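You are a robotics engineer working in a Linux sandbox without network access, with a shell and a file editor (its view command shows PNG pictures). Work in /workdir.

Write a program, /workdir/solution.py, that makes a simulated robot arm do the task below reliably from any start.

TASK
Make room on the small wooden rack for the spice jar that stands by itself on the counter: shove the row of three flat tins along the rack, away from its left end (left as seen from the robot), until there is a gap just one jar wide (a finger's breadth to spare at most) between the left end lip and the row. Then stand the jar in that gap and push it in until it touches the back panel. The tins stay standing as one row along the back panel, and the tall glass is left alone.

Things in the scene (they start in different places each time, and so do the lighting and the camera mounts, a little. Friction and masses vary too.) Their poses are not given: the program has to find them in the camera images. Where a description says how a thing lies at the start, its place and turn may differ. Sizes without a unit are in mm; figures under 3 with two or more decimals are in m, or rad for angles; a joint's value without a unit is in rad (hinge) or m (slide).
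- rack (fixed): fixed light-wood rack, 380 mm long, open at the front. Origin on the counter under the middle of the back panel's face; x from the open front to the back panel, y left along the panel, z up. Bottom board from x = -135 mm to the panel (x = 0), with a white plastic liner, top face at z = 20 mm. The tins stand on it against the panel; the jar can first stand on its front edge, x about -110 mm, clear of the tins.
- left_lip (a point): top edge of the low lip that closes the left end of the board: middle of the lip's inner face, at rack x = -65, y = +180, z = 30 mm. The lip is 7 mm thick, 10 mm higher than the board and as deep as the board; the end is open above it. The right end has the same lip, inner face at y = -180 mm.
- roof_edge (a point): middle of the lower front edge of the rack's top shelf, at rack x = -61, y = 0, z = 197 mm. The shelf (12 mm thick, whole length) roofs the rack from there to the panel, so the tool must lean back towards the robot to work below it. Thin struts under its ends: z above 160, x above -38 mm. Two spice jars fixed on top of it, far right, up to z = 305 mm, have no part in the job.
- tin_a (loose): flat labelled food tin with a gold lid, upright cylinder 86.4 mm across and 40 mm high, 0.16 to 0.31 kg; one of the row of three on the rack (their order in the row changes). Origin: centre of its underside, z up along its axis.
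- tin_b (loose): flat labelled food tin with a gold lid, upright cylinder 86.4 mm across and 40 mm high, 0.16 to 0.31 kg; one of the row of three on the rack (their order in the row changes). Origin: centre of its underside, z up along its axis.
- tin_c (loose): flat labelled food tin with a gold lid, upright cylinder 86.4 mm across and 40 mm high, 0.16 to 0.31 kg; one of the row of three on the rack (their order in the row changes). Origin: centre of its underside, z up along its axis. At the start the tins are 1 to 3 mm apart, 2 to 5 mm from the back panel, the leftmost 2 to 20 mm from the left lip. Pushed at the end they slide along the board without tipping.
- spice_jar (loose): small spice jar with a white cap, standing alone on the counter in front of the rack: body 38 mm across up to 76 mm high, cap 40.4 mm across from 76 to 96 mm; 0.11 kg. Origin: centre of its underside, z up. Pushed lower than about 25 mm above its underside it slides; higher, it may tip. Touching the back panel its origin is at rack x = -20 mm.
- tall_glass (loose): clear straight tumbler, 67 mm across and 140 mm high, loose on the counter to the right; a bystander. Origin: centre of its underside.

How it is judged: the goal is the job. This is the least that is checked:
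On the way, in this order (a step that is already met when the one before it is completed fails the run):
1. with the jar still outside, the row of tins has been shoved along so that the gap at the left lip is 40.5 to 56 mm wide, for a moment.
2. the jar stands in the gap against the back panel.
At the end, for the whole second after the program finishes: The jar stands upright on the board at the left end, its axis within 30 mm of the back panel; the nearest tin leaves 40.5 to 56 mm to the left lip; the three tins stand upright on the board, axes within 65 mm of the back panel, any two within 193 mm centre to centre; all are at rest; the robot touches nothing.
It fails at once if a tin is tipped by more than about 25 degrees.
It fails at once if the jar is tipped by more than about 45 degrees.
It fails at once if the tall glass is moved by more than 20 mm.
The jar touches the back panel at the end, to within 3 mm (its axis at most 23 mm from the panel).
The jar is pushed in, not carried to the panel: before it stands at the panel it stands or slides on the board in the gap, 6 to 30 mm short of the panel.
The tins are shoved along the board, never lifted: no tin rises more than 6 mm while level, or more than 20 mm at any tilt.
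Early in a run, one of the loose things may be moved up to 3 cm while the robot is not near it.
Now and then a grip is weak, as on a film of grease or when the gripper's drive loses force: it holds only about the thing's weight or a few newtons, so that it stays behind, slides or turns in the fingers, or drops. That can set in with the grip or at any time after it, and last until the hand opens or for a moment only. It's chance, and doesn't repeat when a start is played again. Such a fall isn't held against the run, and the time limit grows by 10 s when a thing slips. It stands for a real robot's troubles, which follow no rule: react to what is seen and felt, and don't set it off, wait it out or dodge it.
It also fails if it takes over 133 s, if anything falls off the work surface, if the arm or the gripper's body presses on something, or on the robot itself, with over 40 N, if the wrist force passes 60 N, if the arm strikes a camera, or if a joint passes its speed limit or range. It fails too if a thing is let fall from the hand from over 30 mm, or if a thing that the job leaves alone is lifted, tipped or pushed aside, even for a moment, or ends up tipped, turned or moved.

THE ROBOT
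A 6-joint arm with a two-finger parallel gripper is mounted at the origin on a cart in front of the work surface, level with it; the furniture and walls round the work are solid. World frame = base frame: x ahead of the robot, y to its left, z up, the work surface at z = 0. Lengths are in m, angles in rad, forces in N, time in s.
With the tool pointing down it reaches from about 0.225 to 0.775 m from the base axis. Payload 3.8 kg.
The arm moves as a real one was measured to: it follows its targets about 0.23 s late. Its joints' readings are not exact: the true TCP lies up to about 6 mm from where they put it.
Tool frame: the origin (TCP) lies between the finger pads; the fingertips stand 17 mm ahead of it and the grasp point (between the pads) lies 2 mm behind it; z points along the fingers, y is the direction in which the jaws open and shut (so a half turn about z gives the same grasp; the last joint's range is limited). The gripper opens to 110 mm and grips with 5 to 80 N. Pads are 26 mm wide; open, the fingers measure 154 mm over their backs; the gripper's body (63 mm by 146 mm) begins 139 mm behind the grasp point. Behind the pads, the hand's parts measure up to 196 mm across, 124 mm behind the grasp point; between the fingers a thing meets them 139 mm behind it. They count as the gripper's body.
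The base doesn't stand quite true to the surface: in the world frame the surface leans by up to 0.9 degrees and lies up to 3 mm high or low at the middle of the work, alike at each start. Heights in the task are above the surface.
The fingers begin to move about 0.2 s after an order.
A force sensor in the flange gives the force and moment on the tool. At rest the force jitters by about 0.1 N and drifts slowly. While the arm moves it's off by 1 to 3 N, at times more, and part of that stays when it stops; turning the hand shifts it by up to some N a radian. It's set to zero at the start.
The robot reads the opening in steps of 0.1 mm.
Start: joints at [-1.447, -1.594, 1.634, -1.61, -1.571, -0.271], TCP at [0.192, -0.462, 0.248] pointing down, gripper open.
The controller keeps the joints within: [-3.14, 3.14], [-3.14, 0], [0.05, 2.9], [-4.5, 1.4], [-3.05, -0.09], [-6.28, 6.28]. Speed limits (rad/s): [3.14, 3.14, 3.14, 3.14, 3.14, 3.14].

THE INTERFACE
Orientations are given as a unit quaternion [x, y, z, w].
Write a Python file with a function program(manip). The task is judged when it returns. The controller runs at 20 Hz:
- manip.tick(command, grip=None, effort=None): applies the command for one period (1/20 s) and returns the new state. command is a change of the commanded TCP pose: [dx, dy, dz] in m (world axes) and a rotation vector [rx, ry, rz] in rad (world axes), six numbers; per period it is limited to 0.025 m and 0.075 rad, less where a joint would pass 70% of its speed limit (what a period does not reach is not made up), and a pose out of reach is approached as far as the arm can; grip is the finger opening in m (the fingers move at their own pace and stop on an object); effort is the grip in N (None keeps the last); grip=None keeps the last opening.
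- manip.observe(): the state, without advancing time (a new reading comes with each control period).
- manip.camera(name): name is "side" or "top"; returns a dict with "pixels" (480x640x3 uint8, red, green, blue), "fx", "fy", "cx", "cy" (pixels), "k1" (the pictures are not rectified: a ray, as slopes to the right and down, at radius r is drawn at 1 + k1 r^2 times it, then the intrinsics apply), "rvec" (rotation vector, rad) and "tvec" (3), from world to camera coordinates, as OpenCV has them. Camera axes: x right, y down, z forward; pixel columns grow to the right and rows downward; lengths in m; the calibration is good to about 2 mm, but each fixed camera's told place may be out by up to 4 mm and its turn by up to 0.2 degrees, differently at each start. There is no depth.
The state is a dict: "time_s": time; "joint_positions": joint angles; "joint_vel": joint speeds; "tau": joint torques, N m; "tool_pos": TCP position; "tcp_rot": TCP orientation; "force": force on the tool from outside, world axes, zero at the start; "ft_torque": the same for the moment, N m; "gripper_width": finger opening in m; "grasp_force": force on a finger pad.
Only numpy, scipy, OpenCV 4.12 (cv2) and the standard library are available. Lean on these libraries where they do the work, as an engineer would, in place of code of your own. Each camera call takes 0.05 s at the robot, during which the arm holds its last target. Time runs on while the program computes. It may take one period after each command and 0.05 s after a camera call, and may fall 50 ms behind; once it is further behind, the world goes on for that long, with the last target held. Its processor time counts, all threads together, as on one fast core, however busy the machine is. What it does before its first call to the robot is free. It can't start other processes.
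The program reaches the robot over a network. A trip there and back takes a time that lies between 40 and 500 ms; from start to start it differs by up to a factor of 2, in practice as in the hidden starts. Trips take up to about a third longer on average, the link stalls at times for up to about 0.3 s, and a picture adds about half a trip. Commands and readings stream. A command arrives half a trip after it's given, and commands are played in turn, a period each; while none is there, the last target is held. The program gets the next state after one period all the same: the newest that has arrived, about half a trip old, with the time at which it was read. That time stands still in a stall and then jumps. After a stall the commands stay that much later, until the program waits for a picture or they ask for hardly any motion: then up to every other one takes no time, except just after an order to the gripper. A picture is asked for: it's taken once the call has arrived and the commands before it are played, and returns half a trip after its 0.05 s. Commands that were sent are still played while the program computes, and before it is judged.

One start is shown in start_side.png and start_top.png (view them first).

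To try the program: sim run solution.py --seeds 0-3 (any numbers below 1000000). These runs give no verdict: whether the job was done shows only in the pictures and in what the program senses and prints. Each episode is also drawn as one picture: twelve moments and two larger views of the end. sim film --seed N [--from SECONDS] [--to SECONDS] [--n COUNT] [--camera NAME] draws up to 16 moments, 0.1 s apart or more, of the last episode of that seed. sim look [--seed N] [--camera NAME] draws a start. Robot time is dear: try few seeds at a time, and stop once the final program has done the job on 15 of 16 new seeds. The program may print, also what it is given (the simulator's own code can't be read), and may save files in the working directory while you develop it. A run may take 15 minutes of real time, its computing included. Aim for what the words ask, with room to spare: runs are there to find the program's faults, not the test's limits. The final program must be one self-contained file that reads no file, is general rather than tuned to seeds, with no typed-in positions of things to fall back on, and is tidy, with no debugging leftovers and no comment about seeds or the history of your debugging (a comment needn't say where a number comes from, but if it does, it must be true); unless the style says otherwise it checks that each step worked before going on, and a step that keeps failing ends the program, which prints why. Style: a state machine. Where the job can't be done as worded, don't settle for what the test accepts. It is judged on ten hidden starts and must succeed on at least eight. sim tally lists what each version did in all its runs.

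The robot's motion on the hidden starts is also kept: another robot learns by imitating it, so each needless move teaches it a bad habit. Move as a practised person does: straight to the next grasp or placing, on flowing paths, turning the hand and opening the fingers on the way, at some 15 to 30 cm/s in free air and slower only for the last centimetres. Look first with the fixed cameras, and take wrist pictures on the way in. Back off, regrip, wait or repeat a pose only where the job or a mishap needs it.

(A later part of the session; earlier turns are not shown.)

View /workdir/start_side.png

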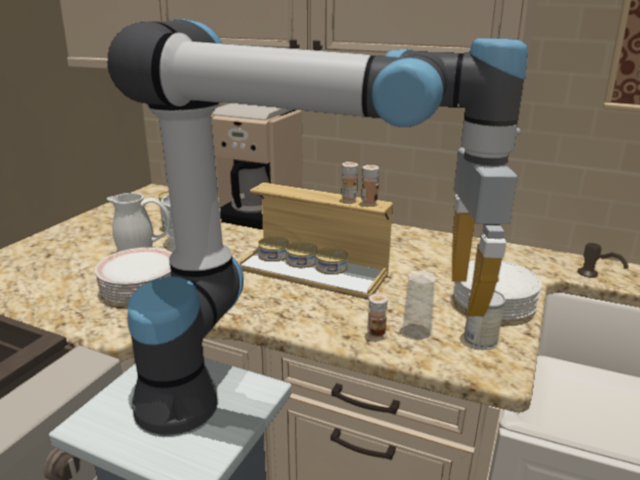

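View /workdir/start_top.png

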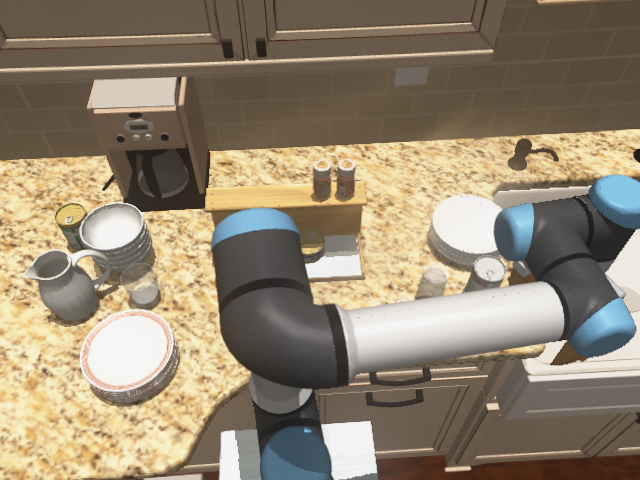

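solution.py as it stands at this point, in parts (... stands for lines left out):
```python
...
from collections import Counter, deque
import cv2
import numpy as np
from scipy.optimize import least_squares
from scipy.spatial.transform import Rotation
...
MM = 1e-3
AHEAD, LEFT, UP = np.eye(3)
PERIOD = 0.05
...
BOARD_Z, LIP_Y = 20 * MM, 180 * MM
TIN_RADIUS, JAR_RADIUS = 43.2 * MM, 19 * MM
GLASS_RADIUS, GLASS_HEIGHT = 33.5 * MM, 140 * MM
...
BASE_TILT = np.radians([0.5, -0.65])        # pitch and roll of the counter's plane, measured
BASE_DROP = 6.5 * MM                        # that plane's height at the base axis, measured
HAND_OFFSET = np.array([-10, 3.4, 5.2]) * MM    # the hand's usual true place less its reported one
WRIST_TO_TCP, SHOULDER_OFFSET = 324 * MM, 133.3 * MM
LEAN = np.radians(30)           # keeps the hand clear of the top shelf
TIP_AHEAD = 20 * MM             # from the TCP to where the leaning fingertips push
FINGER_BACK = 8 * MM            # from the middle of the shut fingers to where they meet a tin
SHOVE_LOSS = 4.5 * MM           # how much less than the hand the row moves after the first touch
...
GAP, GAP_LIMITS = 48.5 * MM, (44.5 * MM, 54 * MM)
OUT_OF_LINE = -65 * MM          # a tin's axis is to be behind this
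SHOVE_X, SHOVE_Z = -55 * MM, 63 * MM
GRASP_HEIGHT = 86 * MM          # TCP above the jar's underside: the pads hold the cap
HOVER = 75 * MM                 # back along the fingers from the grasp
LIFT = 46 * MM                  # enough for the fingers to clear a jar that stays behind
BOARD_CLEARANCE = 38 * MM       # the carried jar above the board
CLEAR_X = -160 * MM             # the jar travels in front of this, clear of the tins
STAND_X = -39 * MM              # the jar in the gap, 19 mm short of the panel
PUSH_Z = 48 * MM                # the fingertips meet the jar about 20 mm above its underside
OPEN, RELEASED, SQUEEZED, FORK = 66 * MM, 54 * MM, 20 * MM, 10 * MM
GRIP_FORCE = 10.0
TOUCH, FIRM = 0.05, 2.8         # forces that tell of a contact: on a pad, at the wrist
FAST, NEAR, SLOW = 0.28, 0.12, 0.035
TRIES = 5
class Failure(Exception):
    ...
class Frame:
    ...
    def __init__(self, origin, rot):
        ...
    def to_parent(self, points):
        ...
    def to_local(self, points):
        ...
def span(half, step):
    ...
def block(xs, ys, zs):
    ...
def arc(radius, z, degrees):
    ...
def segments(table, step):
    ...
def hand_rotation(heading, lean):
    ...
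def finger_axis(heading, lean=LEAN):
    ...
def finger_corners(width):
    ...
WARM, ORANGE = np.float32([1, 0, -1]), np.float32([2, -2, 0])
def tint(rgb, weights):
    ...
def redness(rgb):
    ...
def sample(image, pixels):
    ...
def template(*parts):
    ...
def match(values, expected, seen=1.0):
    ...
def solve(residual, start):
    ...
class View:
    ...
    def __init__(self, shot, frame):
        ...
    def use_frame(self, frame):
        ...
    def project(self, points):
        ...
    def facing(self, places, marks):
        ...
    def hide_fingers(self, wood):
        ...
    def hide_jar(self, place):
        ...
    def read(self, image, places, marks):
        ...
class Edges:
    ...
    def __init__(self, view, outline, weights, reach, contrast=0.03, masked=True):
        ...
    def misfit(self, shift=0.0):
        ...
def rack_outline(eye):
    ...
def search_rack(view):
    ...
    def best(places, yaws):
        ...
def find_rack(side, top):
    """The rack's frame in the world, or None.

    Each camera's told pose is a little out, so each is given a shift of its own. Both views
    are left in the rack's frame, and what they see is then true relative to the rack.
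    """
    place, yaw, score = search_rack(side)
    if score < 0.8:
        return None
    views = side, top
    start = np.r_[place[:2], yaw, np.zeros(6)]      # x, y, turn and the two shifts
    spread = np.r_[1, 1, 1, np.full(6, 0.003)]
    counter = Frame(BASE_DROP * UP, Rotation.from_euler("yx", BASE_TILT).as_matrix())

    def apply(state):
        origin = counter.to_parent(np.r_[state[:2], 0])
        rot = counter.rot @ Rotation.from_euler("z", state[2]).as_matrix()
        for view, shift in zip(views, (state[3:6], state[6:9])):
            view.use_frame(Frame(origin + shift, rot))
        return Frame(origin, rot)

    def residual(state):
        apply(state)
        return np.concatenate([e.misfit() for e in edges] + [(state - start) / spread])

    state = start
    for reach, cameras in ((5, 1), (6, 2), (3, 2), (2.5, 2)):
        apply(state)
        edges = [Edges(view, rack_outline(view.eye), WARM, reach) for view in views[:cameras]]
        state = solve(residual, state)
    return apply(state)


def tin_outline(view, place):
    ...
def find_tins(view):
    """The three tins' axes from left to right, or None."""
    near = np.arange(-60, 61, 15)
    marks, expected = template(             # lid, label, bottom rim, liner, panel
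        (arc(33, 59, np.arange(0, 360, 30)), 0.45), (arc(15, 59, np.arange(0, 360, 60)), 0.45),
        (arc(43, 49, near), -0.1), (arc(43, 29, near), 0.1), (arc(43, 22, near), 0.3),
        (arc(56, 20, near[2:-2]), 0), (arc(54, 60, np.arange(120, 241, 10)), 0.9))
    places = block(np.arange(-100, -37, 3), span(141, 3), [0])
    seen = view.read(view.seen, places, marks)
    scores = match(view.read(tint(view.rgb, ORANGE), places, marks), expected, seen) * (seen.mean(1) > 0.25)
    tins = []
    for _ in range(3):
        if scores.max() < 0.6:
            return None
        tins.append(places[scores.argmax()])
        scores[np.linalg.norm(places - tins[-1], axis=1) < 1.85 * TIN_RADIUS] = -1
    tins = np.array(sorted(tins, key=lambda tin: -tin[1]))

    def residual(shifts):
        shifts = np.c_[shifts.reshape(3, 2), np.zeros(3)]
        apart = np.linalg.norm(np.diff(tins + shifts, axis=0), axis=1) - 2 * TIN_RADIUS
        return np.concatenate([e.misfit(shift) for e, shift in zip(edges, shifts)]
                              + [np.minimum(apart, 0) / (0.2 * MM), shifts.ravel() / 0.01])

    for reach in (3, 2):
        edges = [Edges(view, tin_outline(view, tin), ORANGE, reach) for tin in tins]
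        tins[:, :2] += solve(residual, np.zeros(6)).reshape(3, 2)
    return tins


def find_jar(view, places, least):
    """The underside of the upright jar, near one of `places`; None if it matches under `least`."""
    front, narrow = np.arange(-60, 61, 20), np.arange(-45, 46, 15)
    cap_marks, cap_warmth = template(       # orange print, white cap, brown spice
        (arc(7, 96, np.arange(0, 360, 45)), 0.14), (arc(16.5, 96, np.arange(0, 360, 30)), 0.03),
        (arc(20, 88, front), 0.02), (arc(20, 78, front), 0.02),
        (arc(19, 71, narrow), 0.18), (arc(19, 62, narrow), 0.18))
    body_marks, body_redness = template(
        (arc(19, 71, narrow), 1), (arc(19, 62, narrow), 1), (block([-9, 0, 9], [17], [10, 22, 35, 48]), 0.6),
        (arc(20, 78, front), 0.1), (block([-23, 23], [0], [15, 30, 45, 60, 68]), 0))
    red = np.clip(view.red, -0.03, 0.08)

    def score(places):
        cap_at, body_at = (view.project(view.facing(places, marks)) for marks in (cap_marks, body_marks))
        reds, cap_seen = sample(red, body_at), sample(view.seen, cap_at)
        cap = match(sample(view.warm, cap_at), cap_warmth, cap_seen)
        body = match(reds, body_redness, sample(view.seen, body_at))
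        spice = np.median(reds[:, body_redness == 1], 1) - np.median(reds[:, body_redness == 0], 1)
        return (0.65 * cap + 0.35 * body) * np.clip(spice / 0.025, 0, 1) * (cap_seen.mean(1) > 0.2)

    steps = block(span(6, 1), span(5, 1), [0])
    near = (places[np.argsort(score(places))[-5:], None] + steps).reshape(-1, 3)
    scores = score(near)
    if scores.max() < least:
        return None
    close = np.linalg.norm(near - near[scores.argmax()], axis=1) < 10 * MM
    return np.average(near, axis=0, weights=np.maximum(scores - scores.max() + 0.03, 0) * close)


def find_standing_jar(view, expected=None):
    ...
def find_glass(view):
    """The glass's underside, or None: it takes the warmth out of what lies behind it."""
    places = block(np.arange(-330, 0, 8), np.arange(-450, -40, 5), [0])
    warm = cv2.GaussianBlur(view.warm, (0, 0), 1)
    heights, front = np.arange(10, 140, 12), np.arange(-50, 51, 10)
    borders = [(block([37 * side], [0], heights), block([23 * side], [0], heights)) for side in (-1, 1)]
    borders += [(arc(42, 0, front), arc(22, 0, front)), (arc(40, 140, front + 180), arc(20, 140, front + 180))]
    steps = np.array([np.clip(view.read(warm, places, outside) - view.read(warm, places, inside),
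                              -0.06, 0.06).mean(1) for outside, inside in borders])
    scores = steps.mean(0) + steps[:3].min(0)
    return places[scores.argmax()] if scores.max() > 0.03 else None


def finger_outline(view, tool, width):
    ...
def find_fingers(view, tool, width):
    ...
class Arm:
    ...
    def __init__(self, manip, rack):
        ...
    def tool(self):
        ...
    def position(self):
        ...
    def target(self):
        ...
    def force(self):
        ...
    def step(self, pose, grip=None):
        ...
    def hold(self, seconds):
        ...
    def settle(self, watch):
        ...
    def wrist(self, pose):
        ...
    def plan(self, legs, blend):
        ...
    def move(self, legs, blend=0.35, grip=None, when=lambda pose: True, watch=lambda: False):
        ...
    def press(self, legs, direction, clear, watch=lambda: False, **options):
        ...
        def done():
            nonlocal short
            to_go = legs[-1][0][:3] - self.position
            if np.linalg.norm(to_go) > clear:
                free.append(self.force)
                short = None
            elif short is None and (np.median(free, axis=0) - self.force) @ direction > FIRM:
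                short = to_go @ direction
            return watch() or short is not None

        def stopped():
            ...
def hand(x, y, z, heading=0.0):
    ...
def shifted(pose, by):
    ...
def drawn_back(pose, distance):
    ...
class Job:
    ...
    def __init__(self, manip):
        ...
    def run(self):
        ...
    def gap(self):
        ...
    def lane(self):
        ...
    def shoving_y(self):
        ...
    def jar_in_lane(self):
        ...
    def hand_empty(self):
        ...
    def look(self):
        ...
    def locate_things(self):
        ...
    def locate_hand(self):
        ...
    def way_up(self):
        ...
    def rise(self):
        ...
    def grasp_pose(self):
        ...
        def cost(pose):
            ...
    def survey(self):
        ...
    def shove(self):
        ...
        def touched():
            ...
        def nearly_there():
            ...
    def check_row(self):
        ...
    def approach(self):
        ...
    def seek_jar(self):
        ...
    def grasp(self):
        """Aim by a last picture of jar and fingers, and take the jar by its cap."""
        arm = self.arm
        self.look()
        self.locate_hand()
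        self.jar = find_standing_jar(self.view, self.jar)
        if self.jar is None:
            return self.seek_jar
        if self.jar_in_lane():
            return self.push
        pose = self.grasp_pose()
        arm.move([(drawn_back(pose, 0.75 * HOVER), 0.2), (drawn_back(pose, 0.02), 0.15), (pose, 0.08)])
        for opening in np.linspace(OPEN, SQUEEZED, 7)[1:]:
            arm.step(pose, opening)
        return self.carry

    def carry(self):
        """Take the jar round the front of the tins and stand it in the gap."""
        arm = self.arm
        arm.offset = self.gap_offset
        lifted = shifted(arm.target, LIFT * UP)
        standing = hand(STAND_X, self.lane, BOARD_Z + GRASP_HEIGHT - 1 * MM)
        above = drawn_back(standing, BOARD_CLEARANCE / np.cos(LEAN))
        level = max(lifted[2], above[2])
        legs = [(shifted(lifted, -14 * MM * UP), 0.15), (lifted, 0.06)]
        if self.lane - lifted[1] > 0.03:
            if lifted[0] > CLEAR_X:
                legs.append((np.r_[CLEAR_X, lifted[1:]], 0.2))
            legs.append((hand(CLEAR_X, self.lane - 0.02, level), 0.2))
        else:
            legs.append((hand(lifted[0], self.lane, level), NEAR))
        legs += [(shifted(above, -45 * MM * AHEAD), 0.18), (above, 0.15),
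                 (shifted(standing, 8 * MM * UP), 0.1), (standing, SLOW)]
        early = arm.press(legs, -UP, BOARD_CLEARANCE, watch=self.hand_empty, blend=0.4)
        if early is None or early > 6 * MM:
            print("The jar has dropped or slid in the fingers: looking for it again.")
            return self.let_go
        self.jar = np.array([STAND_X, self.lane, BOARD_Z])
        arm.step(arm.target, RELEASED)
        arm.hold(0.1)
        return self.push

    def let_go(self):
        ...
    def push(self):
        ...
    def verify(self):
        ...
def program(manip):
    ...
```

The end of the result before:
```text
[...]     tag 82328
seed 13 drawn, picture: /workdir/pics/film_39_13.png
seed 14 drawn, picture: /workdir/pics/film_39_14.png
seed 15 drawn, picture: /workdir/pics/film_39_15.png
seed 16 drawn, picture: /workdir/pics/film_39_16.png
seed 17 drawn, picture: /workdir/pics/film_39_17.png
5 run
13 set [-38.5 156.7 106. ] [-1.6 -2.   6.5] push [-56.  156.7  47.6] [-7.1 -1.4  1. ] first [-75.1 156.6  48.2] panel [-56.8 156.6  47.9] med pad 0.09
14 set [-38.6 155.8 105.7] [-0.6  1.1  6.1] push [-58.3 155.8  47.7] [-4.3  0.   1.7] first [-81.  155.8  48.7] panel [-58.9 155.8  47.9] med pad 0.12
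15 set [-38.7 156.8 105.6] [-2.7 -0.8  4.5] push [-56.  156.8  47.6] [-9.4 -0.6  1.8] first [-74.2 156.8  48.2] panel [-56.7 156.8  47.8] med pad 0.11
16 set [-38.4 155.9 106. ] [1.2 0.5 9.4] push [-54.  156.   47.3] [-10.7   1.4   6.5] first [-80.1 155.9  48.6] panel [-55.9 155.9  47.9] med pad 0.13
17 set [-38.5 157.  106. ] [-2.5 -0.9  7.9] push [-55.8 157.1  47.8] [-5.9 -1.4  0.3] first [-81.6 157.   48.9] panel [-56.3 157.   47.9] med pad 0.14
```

```bash
cd /workdir; cat > t14.py <<'E'
import pickle,sys,cv2,numpy as np
from solution import *
np.set_printoptions(precision=1,suppress=True,linewidth=200)
ims=[]
for sd,idx in (('13',0),('15',3),('2',4),('2',3),('16',3),('17',3),('17',2),('17',4)):
    log,shots,rack,sf=pickle.load(open(f'data/r{sd}.pkl','rb'));rack=Frame(**rack);sf=Frame(**sf)
    n,cam,c,s=shots[idx];v=View(c,sf);t=Frame(rack.to_local(s['tool_pos'])+HAND_OFFSET,rack.rot.T@Rotation.from_quat(s['tcp_rot']).as_matrix())
    r=find_fingers(v,t,s['gripper_width']);print(sd,n,r[1]@r[0]*1e3,s['gripper_width'],abs(s['joint_vel']).max().round(3))
    ctr=t.origin-[0,0,.04] if n=='grasp' else np.array([-.1,.12,.05]) if sd=='13' else np.array([-.2,-.2,.08])
    o=v.project(ctr).astype(int)-[55,60];k=4
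    im=cv2.resize(c['pixels'][o[1]:o[1]+130,o[0]:o[0]+115,::-1],None,fx=k,fy=k,interpolation=cv2.INTER_CUBIC)
    P=finger_outline(v,Frame(t.origin+r[1]@r[0],t.rot),s['gripper_width'])[0]
    g=find_glass(v)
    if g is not None: P=np.vstack([P,g+arc(33.5,0,np.arange(0,360,15)),g+arc(33.5,140,np.arange(0,360,15))]);print('  glass',g*1e3)
    for q in v.project(P): cv2.circle(im,tuple(((q-o+.5)*k-.5).round().astype(int)),1,(255,0,0),-1)
    ims.append(im)
cv2.imwrite('z.png',np.vstack([np.hstack(ims[:4]),np.hstack(ims[4:])]))
E
python3 t14.py
```

View /workdir/z.png

```text
13 survey [ 1.6 -1.   2.3] 0.110484 0.003
  glass [-114. -420.    0.]
15 grasp [ 6.1 -5.9 -0.2] 0.06598799999999999 0.013
  glass [-210. -220.    0.]
2 grasp [ 1.2 -2.8 -1.6] 0.06598799999999999 0.008
  glass [-210. -255.    0.]
2 grasp [2.1 1.1 4.7] 0.06598799999999999 0.03
  glass [-218. -255.    0.]
16 grasp [ 1.1 -1.9  0.4] 0.06598799999999999 0.027
  glass [-146. -330.    0.]
17 grasp [ 1.3 -0.4  1.9] 0.06598799999999999 0.006
  glass [-202. -220.    0.]
17 check_row [-0.4  1.   0.4] 0.000432 0.005
  glass [-202. -220.    0.]
17 verify [ 0.6 -3.6 -3.7] 0.010043999999999999 0.01
  glass [-202. -220.    0.]
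```

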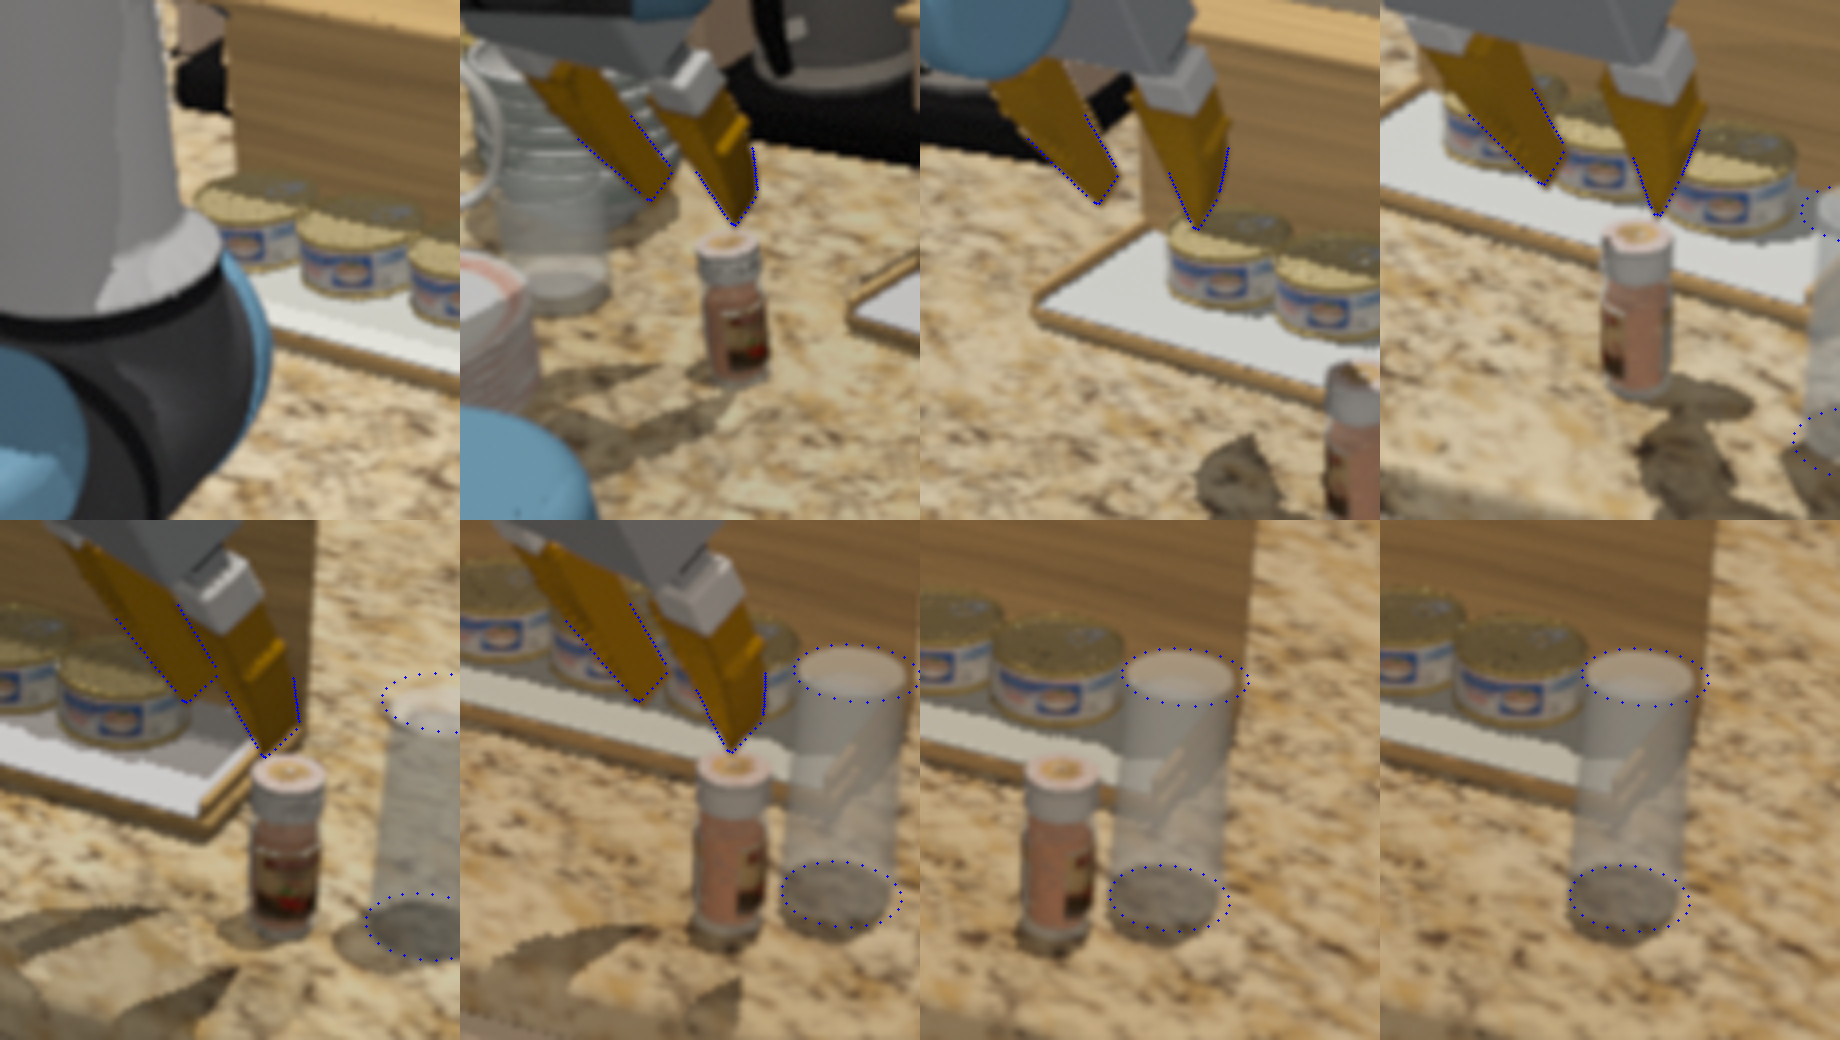

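```bash
cd /workdir; python3 - <<'E'
s=open('solution.py').read()
def sub(a,b,new):
    global s
    i=s.index(a); j=s.index(b,i) if b else len(s); s=s[:i]+new+s[j:]
def rep(a,b):
    global s
    assert s.count(a)==1,a; s=s.replace(a,b)
rep('''"""The three tins' axes from left to right, or None."""''','''"""The three tins' axes from left to right, or None. One of them may be hidden."""''')
sub("    places = block(np.arange(-100, -37, 3)","def find_jar",'''    places = block(np.arange(-85, -37, 3), span(141, 3), [0])
    seen = view.read(view.seen, places, marks)
    scores = match(view.read(tint(view.rgb, ORANGE), places, marks), expected, seen) * (seen.mean(1) > 0.25)

    def row_at(gap):
        ys = LIP_Y - gap - TIN_RADIUS - np.arange(3) * (2 * TIN_RADIUS + 1 * MM)
        return np.argmax(scores - 2 * (abs(places[:, 1] - ys[:, None]) > 4.6 * MM), axis=1)

    row = max(map(row_at, np.arange(0, 80, 3) * MM), key=lambda row: scores[row].sum())
    tins, clear = places[row], scores[row] > 0.6
    if clear.sum() < 2:
        return None
    neighbourly = np.where(clear[1:] & clear[:-1], 0.1, 5) / MM     # ties a hidden tin to the next

    def residual(shifts):
        shifts = np.c_[shifts.reshape(3, 2), np.zeros(3)]
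        links = np.diff(tins + shifts, axis=0)
        apart = np.linalg.norm(links, axis=1) - 2 * TIN_RADIUS
        return np.concatenate([e.misfit(shift) * use for e, shift, use in zip(edges, shifts, clear)]
                              + [np.minimum(apart, 0) / (0.2 * MM), (apart - 1 * MM) * neighbourly,
                                 links[:, 0] * neighbourly, shifts.ravel() / 0.01])

    for reach in (3, 2):
        edges = [Edges(view, tin_outline(view, tin), ORANGE, reach) for tin in tins]
        tins[:, :2] += solve(residual, np.zeros(6)).reshape(3, 2)
    return tins


''')
rep("                legs.append((np.r_[CLEAR_X, lifted[1:]], 0.2))","                legs.append((np.r_[CLEAR_X, max(lifted[1], 0.02 - LIP_Y), lifted[2:]], 0.2))")
rep("        pose = self.grasp_pose()\n","        pose = self.grasp_pose()\n        if np.linalg.norm((drawn_back(pose, HOVER) - arm.target)[:3]) > 0.05:\n            return self.approach\n")
rep("TRIES = 5","TRIES = 6")
open('solution.py','w').write(s)
E
cat > t15.py <<'E'
import pickle,glob,time
from solution import *
np.set_printoptions(precision=1,suppress=True,linewidth=200)
W=Frame(np.zeros(3),np.eye(3))
for sd in range(18):
    log,shots,_,_=pickle.load(open(f'data/r{sd}.pkl','rb'))
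    V=[View(shots[0][2],W),View(shots[1][2],W)];rack=find_rack(*V);out=[]
    wood=np.median(sample(V[0].warm,V[0].project(block([0],span(150,10),[100,130,160])[None])))
    for n,cam,c,s in shots:
        if cam=='side' and n in('survey','check_row','verify','check_gap','withdraw'):
            v=View(c,V[0].frame)
            if n!='survey': v.hide_fingers(wood)
            j=find_standing_jar(v,np.array([-.02,.156,.02]) if n in('verify','withdraw') else None)
            if j is not None: v.hide_jar(j)
            t=find_tins(v);out.append(f"{n[:3]}{'' if j is not None else '(nojar)'} {None if t is None else np.r_[-np.diff(np.r_[223.2,t[:,1]*1e3])-86.4,t[:,0].min()*1e3]}")
    print(sd,' '.join(out))
E
OMP_NUM_THREADS=1 python3 t15.py
```

```text
0 sur [  3.1   1.2   1.7 -48.1] che [ 57.5  -0.   -0.1 -47.7] che [ 48.7  -0.    1.1 -45.6] ver [ 47.7  -0.   -0.  -46.7]
1 sur [ 13.2   1.6   0.5 -47.8] che [ 47.6  -0.   -0.2 -49.1] ver [ 48.8  -0.   -0.1 -48.5]
2 sur [  6.1   1.3   1.7 -46.9] che [ 48.6  -0.   -0.1 -48.3] ver [ 49.8  -0.   -0.1 -47.5]
3 sur [ 13.2   0.6   1.8 -48.3] che [ 47.9  -0.   -0.1 -46.6] ver [ 48.5  -0.   -0.1 -45.9]
4 sur [ 12.8   2.1   0.7 -47.4] che [ 45.2  -0.   -0.1 -47.7] ver [ 47.1  -0.   -0.1 -46.4]
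5 sur [ 14.1  -0.    0.9 -49.5] che [ 47.8  -0.   -0.1 -49.6] ver [ 48.2   0.9  -0.1 -48.4]
6 sur [  8.    2.2   1.4 -46.5] che [ 48.9  -0.   -0.1 -47.1] ver [ 50.4  -0.   -0.1 -47.3] ver [ 50.5  -0.   -0.1 -47.3]
7 sur [  4.2   0.5   2.4 -47.1] che [ 45.5  -0.   -0.1 -47.8] ver [ 46.8  -0.   -0.1 -47.4]
8 sur [ 13.3   1.5   2.2 -47. ] che [ 50.4  -0.   -0.1 -47.1] ver [ 52.6  -0.   -0.1 -47.1]
9 sur [  3.5   1.8   1.1 -47.9] che [ 49.9  -0.   -0.1 -49.3] ver [ 51.2  -0.   -0.1 -49.5]
10 sur [ 16.6   0.9   1.  -46.7] che [ 49.8  -0.   -0.1 -47. ] ver [ 50.9  -0.   -0.1 -47. ]
11 sur [  2.8   0.8   2.4 -48.2] che [ 49.1  -0.   -0.1 -47.3] ver [ 50.8  -0.   -0.1 -47.4]
12 sur [ 15.1   1.    2.  -49. ] che [ 48.3  -0.   -0.1 -46.9] ver [ 49.3  -0.   -0.1 -47.3]
13 sur [  2.2   1.    1.1 -47.6] che [  2.1  -0.    1.1 -51.3] che [ 46.9  -0.   -0.1 -47.8] ver [ 47.4  -0.   -0.2 -48.3]
14 sur [ 10.5   1.    1.3 -45.7] che [ 48.3  -0.1  -0.  -45.1] ver [ 49.4  -0.   -0.1 -45. ]
15 sur(nojar) [ 16.4   1.    0.7 -47.7] che [ 46.5  -0.   -0.1 -47.4] ver [ 49.   -0.   -0.1 -47.1]
16 sur [ 19.4   0.6   1.5 -47.1] che [ 48.2  -0.   -0.1 -48. ] ver [ 49.   -0.   -0.1 -48.6]
17 sur [ 12.6   2.8   0.4 -48.7] che [ 45.9  -0.   -0.1 -48.1] ver [ 47.5  -0.   -0.1 -47.7]
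```

```bash
cd /workdir; awk 'length>120{print FILENAME": "FNR}' solution.py; sed -n '1,55p;/^def find_standing_jar/,/^def find_glass/p;/def shove/,$p' solution.py
```

```text
"""Shove the row of tins along the rack, stand the spice jar in the gap and push it to the panel.

Everything is planned in the rack's frame: x towards the back panel, y to the left, z up.
A hand pose is (x, y, z, heading, lean): the fingers point down, tilted by `lean` towards
`heading`, and the jaws open sideways. Lengths are in m, except that the shape tables given
to block(), arc() and segments() are in mm.
"""
from collections import Counter, deque

import cv2
import numpy as np
from scipy.optimize import least_squares
from scipy.spatial.transform import Rotation

cv2.setNumThreads(1)

MM = 1e-3
AHEAD, LEFT, UP = np.eye(3)
PERIOD = 0.05

# The things.
BOARD_Z, LIP_Y = 20 * MM, 180 * MM
TIN_RADIUS, JAR_RADIUS = 43.2 * MM, 19 * MM
GLASS_RADIUS, GLASS_HEIGHT = 33.5 * MM, 140 * MM

# The robot, and how it stands to the counter.
BASE_TILT = np.radians([0.5, -0.65])        # pitch and roll of the counter's plane, measured
BASE_DROP = 6.5 * MM                        # that plane's height at the base axis, measured
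HAND_OFFSET = np.array([-10, 3.4, 5.2]) * MM    # the hand's usual true place less its reported one
WRIST_TO_TCP, SHOULDER_OFFSET = 324 * MM, 133.3 * MM
LEAN = np.radians(30)           # keeps the hand clear of the top shelf
TIP_AHEAD = 20 * MM             # from the TCP to where the leaning fingertips push
FINGER_BACK = 8 * MM            # from the middle of the shut fingers to where they meet a tin
SHOVE_LOSS = 4.5 * MM           # how much less than the hand the row moves after the first touch

# The plan.
GAP, GAP_LIMITS = 48.5 * MM, (44.5 * MM, 54 * MM)
OUT_OF_LINE = -65 * MM          # a tin's axis is to be behind this
SHOVE_X, SHOVE_Z = -55 * MM, 63 * MM
GRASP_HEIGHT = 86 * MM          # TCP above the jar's underside: the pads hold the cap
HOVER = 75 * MM                 # back along the fingers from the grasp
LIFT = 46 * MM                  # enough for the fingers to clear a jar that stays behind
BOARD_CLEARANCE = 38 * MM       # the carried jar above the board
CLEAR_X = -160 * MM             # the jar travels in front of this, clear of the tins
STAND_X = -39 * MM              # the jar in the gap, 19 mm short of the panel
PUSH_Z = 48 * MM                # the fingertips meet the jar about 20 mm above its underside
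OPEN, RELEASED, SQUEEZED, FORK = 66 * MM, 54 * MM, 20 * MM, 10 * MM
GRIP_FORCE = 10.0
TOUCH, FIRM = 0.05, 2.8         # forces that tell of a contact: on a pad, at the wrist
FAST, NEAR, SLOW = 0.28, 0.12, 0.035
TRIES = 6


class Failure(Exception):
    """The job cannot go on; the message says why."""
def find_standing_jar(view, expected=None):
    """The jar's underside on the counter or on the rack's board, or None."""
    counter = block(np.arange(-340, -90, 5), span(400, 4), [0])
    counter = counter[(counter[:, 0] < -145 * MM) | (abs(counter[:, 1]) > 200 * MM)]
    board = block(np.arange(-130, -15, 5), span(164, 4), [BOARD_Z / MM])
    board = board[(board[:, 0] < -95 * MM) | (board[:, 1] > 120 * MM)]
    places = np.vstack([counter, board])
    searches = [(places, 0.78)]
    if expected is not None:
        near = places[np.linalg.norm(places - expected, axis=1) < 45 * MM]
        partly_hidden = near[near[:, 0] > -70 * MM]     # in the gap, behind a tin
        searches = [(near, 0.8), *searches, (partly_hidden, 0.65)]
    for candidates, least in searches:
        jar = find_jar(view, candidates, least) if len(candidates) else None
        if jar is not None:
            return jar
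    return None


def find_glass(view):
    def shove(self):
        """Lower the shut fingers beside the row and shove it, measuring from the first touch."""
        arm = self.arm
        self.rise()
        self.end = end = 1 if self.gap < GAP else -1
        slack = self.tins[0, 1] - self.tins[-1, 1] - 4 * TIN_RADIUS if end < 0 else 0
        travel = abs(GAP - self.gap) + max(slack, 0) + SHOVE_LOSS
        goal = self.shoving_y - end * (travel - 5 * MM)     # stops short if no touch is felt
        untouched, felt = None, False

        def touched():
            # The row's place is the last reading before the touch: a gap in the readings can
            # then only make the shove too short, and that is easily made up.
            nonlocal goal, untouched, felt
            if not felt and arm.state["grasp_force"] < TOUCH:
                untouched = arm.position
            elif not felt and untouched is not None:
                goal, felt = untouched[1] - end * travel, True
            return felt

        def nearly_there():
            touched()
            return arm.target[2] < SHOVE_Z + MM and end * (arm.target[1] - goal) < 2.5 * MM

        beside = hand(SHOVE_X, self.shoving_y + end * 20 * MM, SHOVE_Z)
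        legs = [(drawn_back(beside, 0.11), FAST), (drawn_back(beside, 0.03), 0.2), (beside, NEAR),
                (hand(SHOVE_X, goal - end * 0.04, SHOVE_Z), SLOW)]
        arm.move(legs, blend=0.55, grip=0.0, watch=nearly_there)
        arm.settle(touched)
        arm.move([(hand(SHOVE_X, goal, SHOVE_Z), SLOW)], blend=0.15)
        return self.check_row

    def check_row(self):
        """See that the gap has its width and that the tins are still in line."""
        arm = self.arm
        self.look()
        if not self.locate_things():
            self.rise()
            return self.check_row
        self.locate_hand()
        self.gap_offset = arm.offset
        if self.tins[:, 0].min() < OUT_OF_LINE:
            raise Failure("a tin has been shoved out of the row")
        if GAP_LIMITS[0] < self.gap < GAP_LIMITS[1]:
            self.glass = find_glass(self.view)
            return self.approach
        if arm.state["grasp_force"] > TOUCH and 0 < self.end * (GAP - self.gap) < 12 * MM:
            arm.move([(shifted(arm.target, (self.gap - GAP) * LEFT), SLOW)], blend=0.2)
            return self.check_row
        return self.shove

    def approach(self):
        """Bring the opening hand to just behind and above the jar."""
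        if self.jar is None:
            return self.seek_jar
        self.arm.move(self.way_up() + [(drawn_back(self.grasp_pose(), HOVER), FAST)], blend=0.5,
                      grip=OPEN, when=lambda pose: pose[2] > 0.11)
        return self.grasp

    def seek_jar(self):
        """Take the hand out of the camera's way and look for the jar again."""
        self.arm.move(self.way_up() + [(hand(-0.12, LIP_Y + 0.03, 0.2), FAST)])
        self.look()
        self.jar = find_standing_jar(self.view, self.jar)
        if self.jar is None:
            raise Failure("the jar is not seen standing anywhere; it may have fallen over")
        return self.push if self.jar_in_lane() else self.approach

    def grasp(self):
        """Aim by a last picture of jar and fingers, and take the jar by its cap."""
        arm = self.arm
        self.look()
        self.locate_hand()
        self.jar = find_standing_jar(self.view, self.jar)
        if self.jar is None:
            return self.seek_jar
        if self.jar_in_lane():
            return self.push
        pose = self.grasp_pose()
        if np.linalg.norm((drawn_back(pose, HOVER) - arm.target)[:3]) > 0.05:
            return self.approach
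        arm.move([(drawn_back(pose, 0.75 * HOVER), 0.2), (drawn_back(pose, 0.02), 0.15), (pose, 0.08)])
        for opening in np.linspace(OPEN, SQUEEZED, 7)[1:]:
            arm.step(pose, opening)
        return self.carry

    def carry(self):
        """Take the jar round the front of the tins and stand it in the gap."""
        arm = self.arm
        arm.offset = self.gap_offset
        lifted = shifted(arm.target, LIFT * UP)
        standing = hand(STAND_X, self.lane, BOARD_Z + GRASP_HEIGHT - 1 * MM)
        above = drawn_back(standing, BOARD_CLEARANCE / np.cos(LEAN))
        level = max(lifted[2], above[2])
        legs = [(shifted(lifted, -14 * MM * UP), 0.15), (lifted, 0.06)]
        if self.lane - lifted[1] > 0.03:
            if lifted[0] > CLEAR_X:
                legs.append((np.r_[CLEAR_X, max(lifted[1], 0.02 - LIP_Y), lifted[2:]], 0.2))
            legs.append((hand(CLEAR_X, self.lane - 0.02, level), 0.2))
        else:
            legs.append((hand(lifted[0], self.lane, level), NEAR))
        legs += [(shifted(above, -45 * MM * AHEAD), 0.18), (above, 0.15),
                 (shifted(standing, 8 * MM * UP), 0.1), (standing, SLOW)]
        early = arm.press(legs, -UP, BOARD_CLEARANCE, watch=self.hand_empty, blend=0.4)
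        if early is None or early > 6 * MM:
            print("The jar has dropped or slid in the fingers: looking for it again.")
            return self.let_go
        self.jar = np.array([STAND_X, self.lane, BOARD_Z])
        arm.step(arm.target, RELEASED)
        arm.hold(0.1)
        return self.push

    def let_go(self):
        """The jar is not held as it should be: open the hand and draw it back for a new look."""
        arm = self.arm
        arm.step(arm.target, OPEN)
        arm.hold(0.1)
        arm.move([(drawn_back(arm.target, max(0.02, (0.17 - arm.target[2]) / np.cos(LEAN))), 0.15)])
        return self.grasp

    def push(self):
        """Come round behind the jar and push it, low down, until the panel stops it."""
        arm = self.arm
        arm.offset = self.gap_offset
        x, y, _ = self.jar
        behind = x - JAR_RADIUS - TIP_AHEAD - 17 * MM
        home = -2 * JAR_RADIUS - TIP_AHEAD
        legs = [(hand(behind, y, min(arm.target[2], 0.125)), 0.15), (hand(behind, y, PUSH_Z), 0.15),
                (hand(behind + 12 * MM, y, PUSH_Z), 0.06), (hand(home, self.lane, PUSH_Z), SLOW)]
        short = arm.press(legs, AHEAD, 8 * MM, blend=0.3, grip=FORK, when=lambda pose: pose[0] < behind + 4 * MM)
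        self.pressed_home = short is not None
        self.jar = np.array([-JAR_RADIUS, self.lane, BOARD_Z])
        clear = drawn_back(shifted(arm.target, -12 * MM * AHEAD), 10 * MM)
        arm.move([(clear, 0.06), (shifted(drawn_back(clear, 0.09), 0.04 * LEFT), 0.2)])
        return self.verify

    def verify(self):
        """See that the jar stands at the panel and that the row is as it should be."""
        self.look()
        tins_seen = self.locate_things()
        if self.jar is None:
            return self.seek_jar
        if not self.jar_in_lane():
            return self.approach
        if self.jar[0] < (-27 if self.pressed_home else -22) * MM:
            return self.push
        if not tins_seen or not 40.5 * MM < self.gap < 56 * MM or self.tins[:, 0].min() < OUT_OF_LINE:
            raise Failure("the jar is at the panel, but the row of tins is not as it should be")
        print(f"Done: the jar stands at the panel, in a gap of {self.gap / MM:.0f} mm.")
        return None


def program(manip):
    try:
        Job(manip).run()
    except Failure as why:
        print(f"Stopped: {why}.")
```

```bash
cd /workdir; python3 - <<'E'
s=open('solution.py').read()
def rep(a,b):
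    global s
    assert s.count(a)==1,a; s=s.replace(a,b)
rep("block(np.arange(-340, -90, 5), span(400, 4), [0])\n    counter = counter[(counter[:, 0] < -145 * MM) | (abs(counter[:, 1]) > 200 * MM)]",
    "block(np.arange(-340, -10, 5), span(380, 4), [0])\n    counter = counter[(counter[:, 0] < -145 * MM) | (counter[:, 1] < -204 * MM)]")
rep('''def find_glass(view):
    """The glass's underside, or None: it takes the warmth out of what lies behind it."""
    places = block(np.arange(-330, 0, 8), np.arange(-450, -40, 5), [0])
''','''def find_glass(view, jar):
    """The glass's underside, if it is near the jar: it takes the warmth out of what is behind it."""
    places = jar * [1, 1, 0] + block(span(144, 6), np.arange(-150, 20, 4), [0])
    places = places[(places[:, 0] < -160 * MM) | (places[:, 1] < -215 * MM)]
''')
rep("scores.max() > 0.03 else","scores.max() > 0.045 else")
rep("            self.glass = find_glass(self.view)\n","")
rep('''            return self.seek_jar
        self.arm.move(self.way_up() + [(drawn''','''            return self.seek_jar
        if self.glass is None:
            self.glass = find_glass(self.view, self.jar)
        self.arm.move(self.way_up() + [(drawn''')
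rep('''            elif short is None and (np.median(free, axis=0) - self.force) @ direction > FIRM:
''','''            elif (short is None and (np.median(free, axis=0) - self.force) @ direction > FIRM
                  and self.state["grasp_force"] > FIRM / 4):
''')
rep("HAND_OFFSET = np.array([-10, 3.4, 5.2]) * MM    # the hand's usual true place less its reported one","HAND_OFFSET = np.array([-10, 3.4, 5.2]) * MM    # the hand's usual seen place less its reported one")
rep("BASE_DROP = 6.5 * MM                        #","BASE_LEVEL = 6.5 * MM                       #"); rep("BASE_DROP * UP","BASE_LEVEL * UP")
open('solution.py','w').write(s)
E
cat > t16.py <<'E'
import pickle
from solution import *
np.set_printoptions(precision=0,suppress=True,linewidth=200)
for sd in range(18):
    log,shots,_,sf=pickle.load(open(f'data/r{sd}.pkl','rb'))
    c=[x for x in shots if x[0][:5]=='check'][0][2];v=View(c,Frame(**sf));j=find_standing_jar(v);g=find_glass(v,j)
    print(sd,j*1e3,None if g is None else g*1e3)
E
python3 t16.py
```

```text
0 [-209.  -68.    0.] [-257. -210.    0.]
1 [-160.  -66.    0.] [-250. -136.    0.]
2 [-228. -124.    0.] [-216. -254.    0.]
3 [-164.   28.    0.] None
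4 [-223. -130.    0.] [-181. -224.    0.]
5 [-219.   23.    0.] None
6 [-192.  123.    0.] None
7 [-217.   25.    0.] None
8 [-176.    6.    0.] None
9 [-179. -173.    0.] [-173. -287.    0.]
10 [-212.   81.    0.] None
11 [-197.   27.    0.] None
12 [-172. -277.    0.] [ -64. -311.    0.]
13 [-111. -264.    0.] [-111. -414.    0.]
14 [-173.   14.    0.] None
15 [-212.  209.    0.] None
16 [-184. -258.    0.] [-148. -332.    0.]
17 [-256. -173.    0.] [-202. -219.    0.]
```

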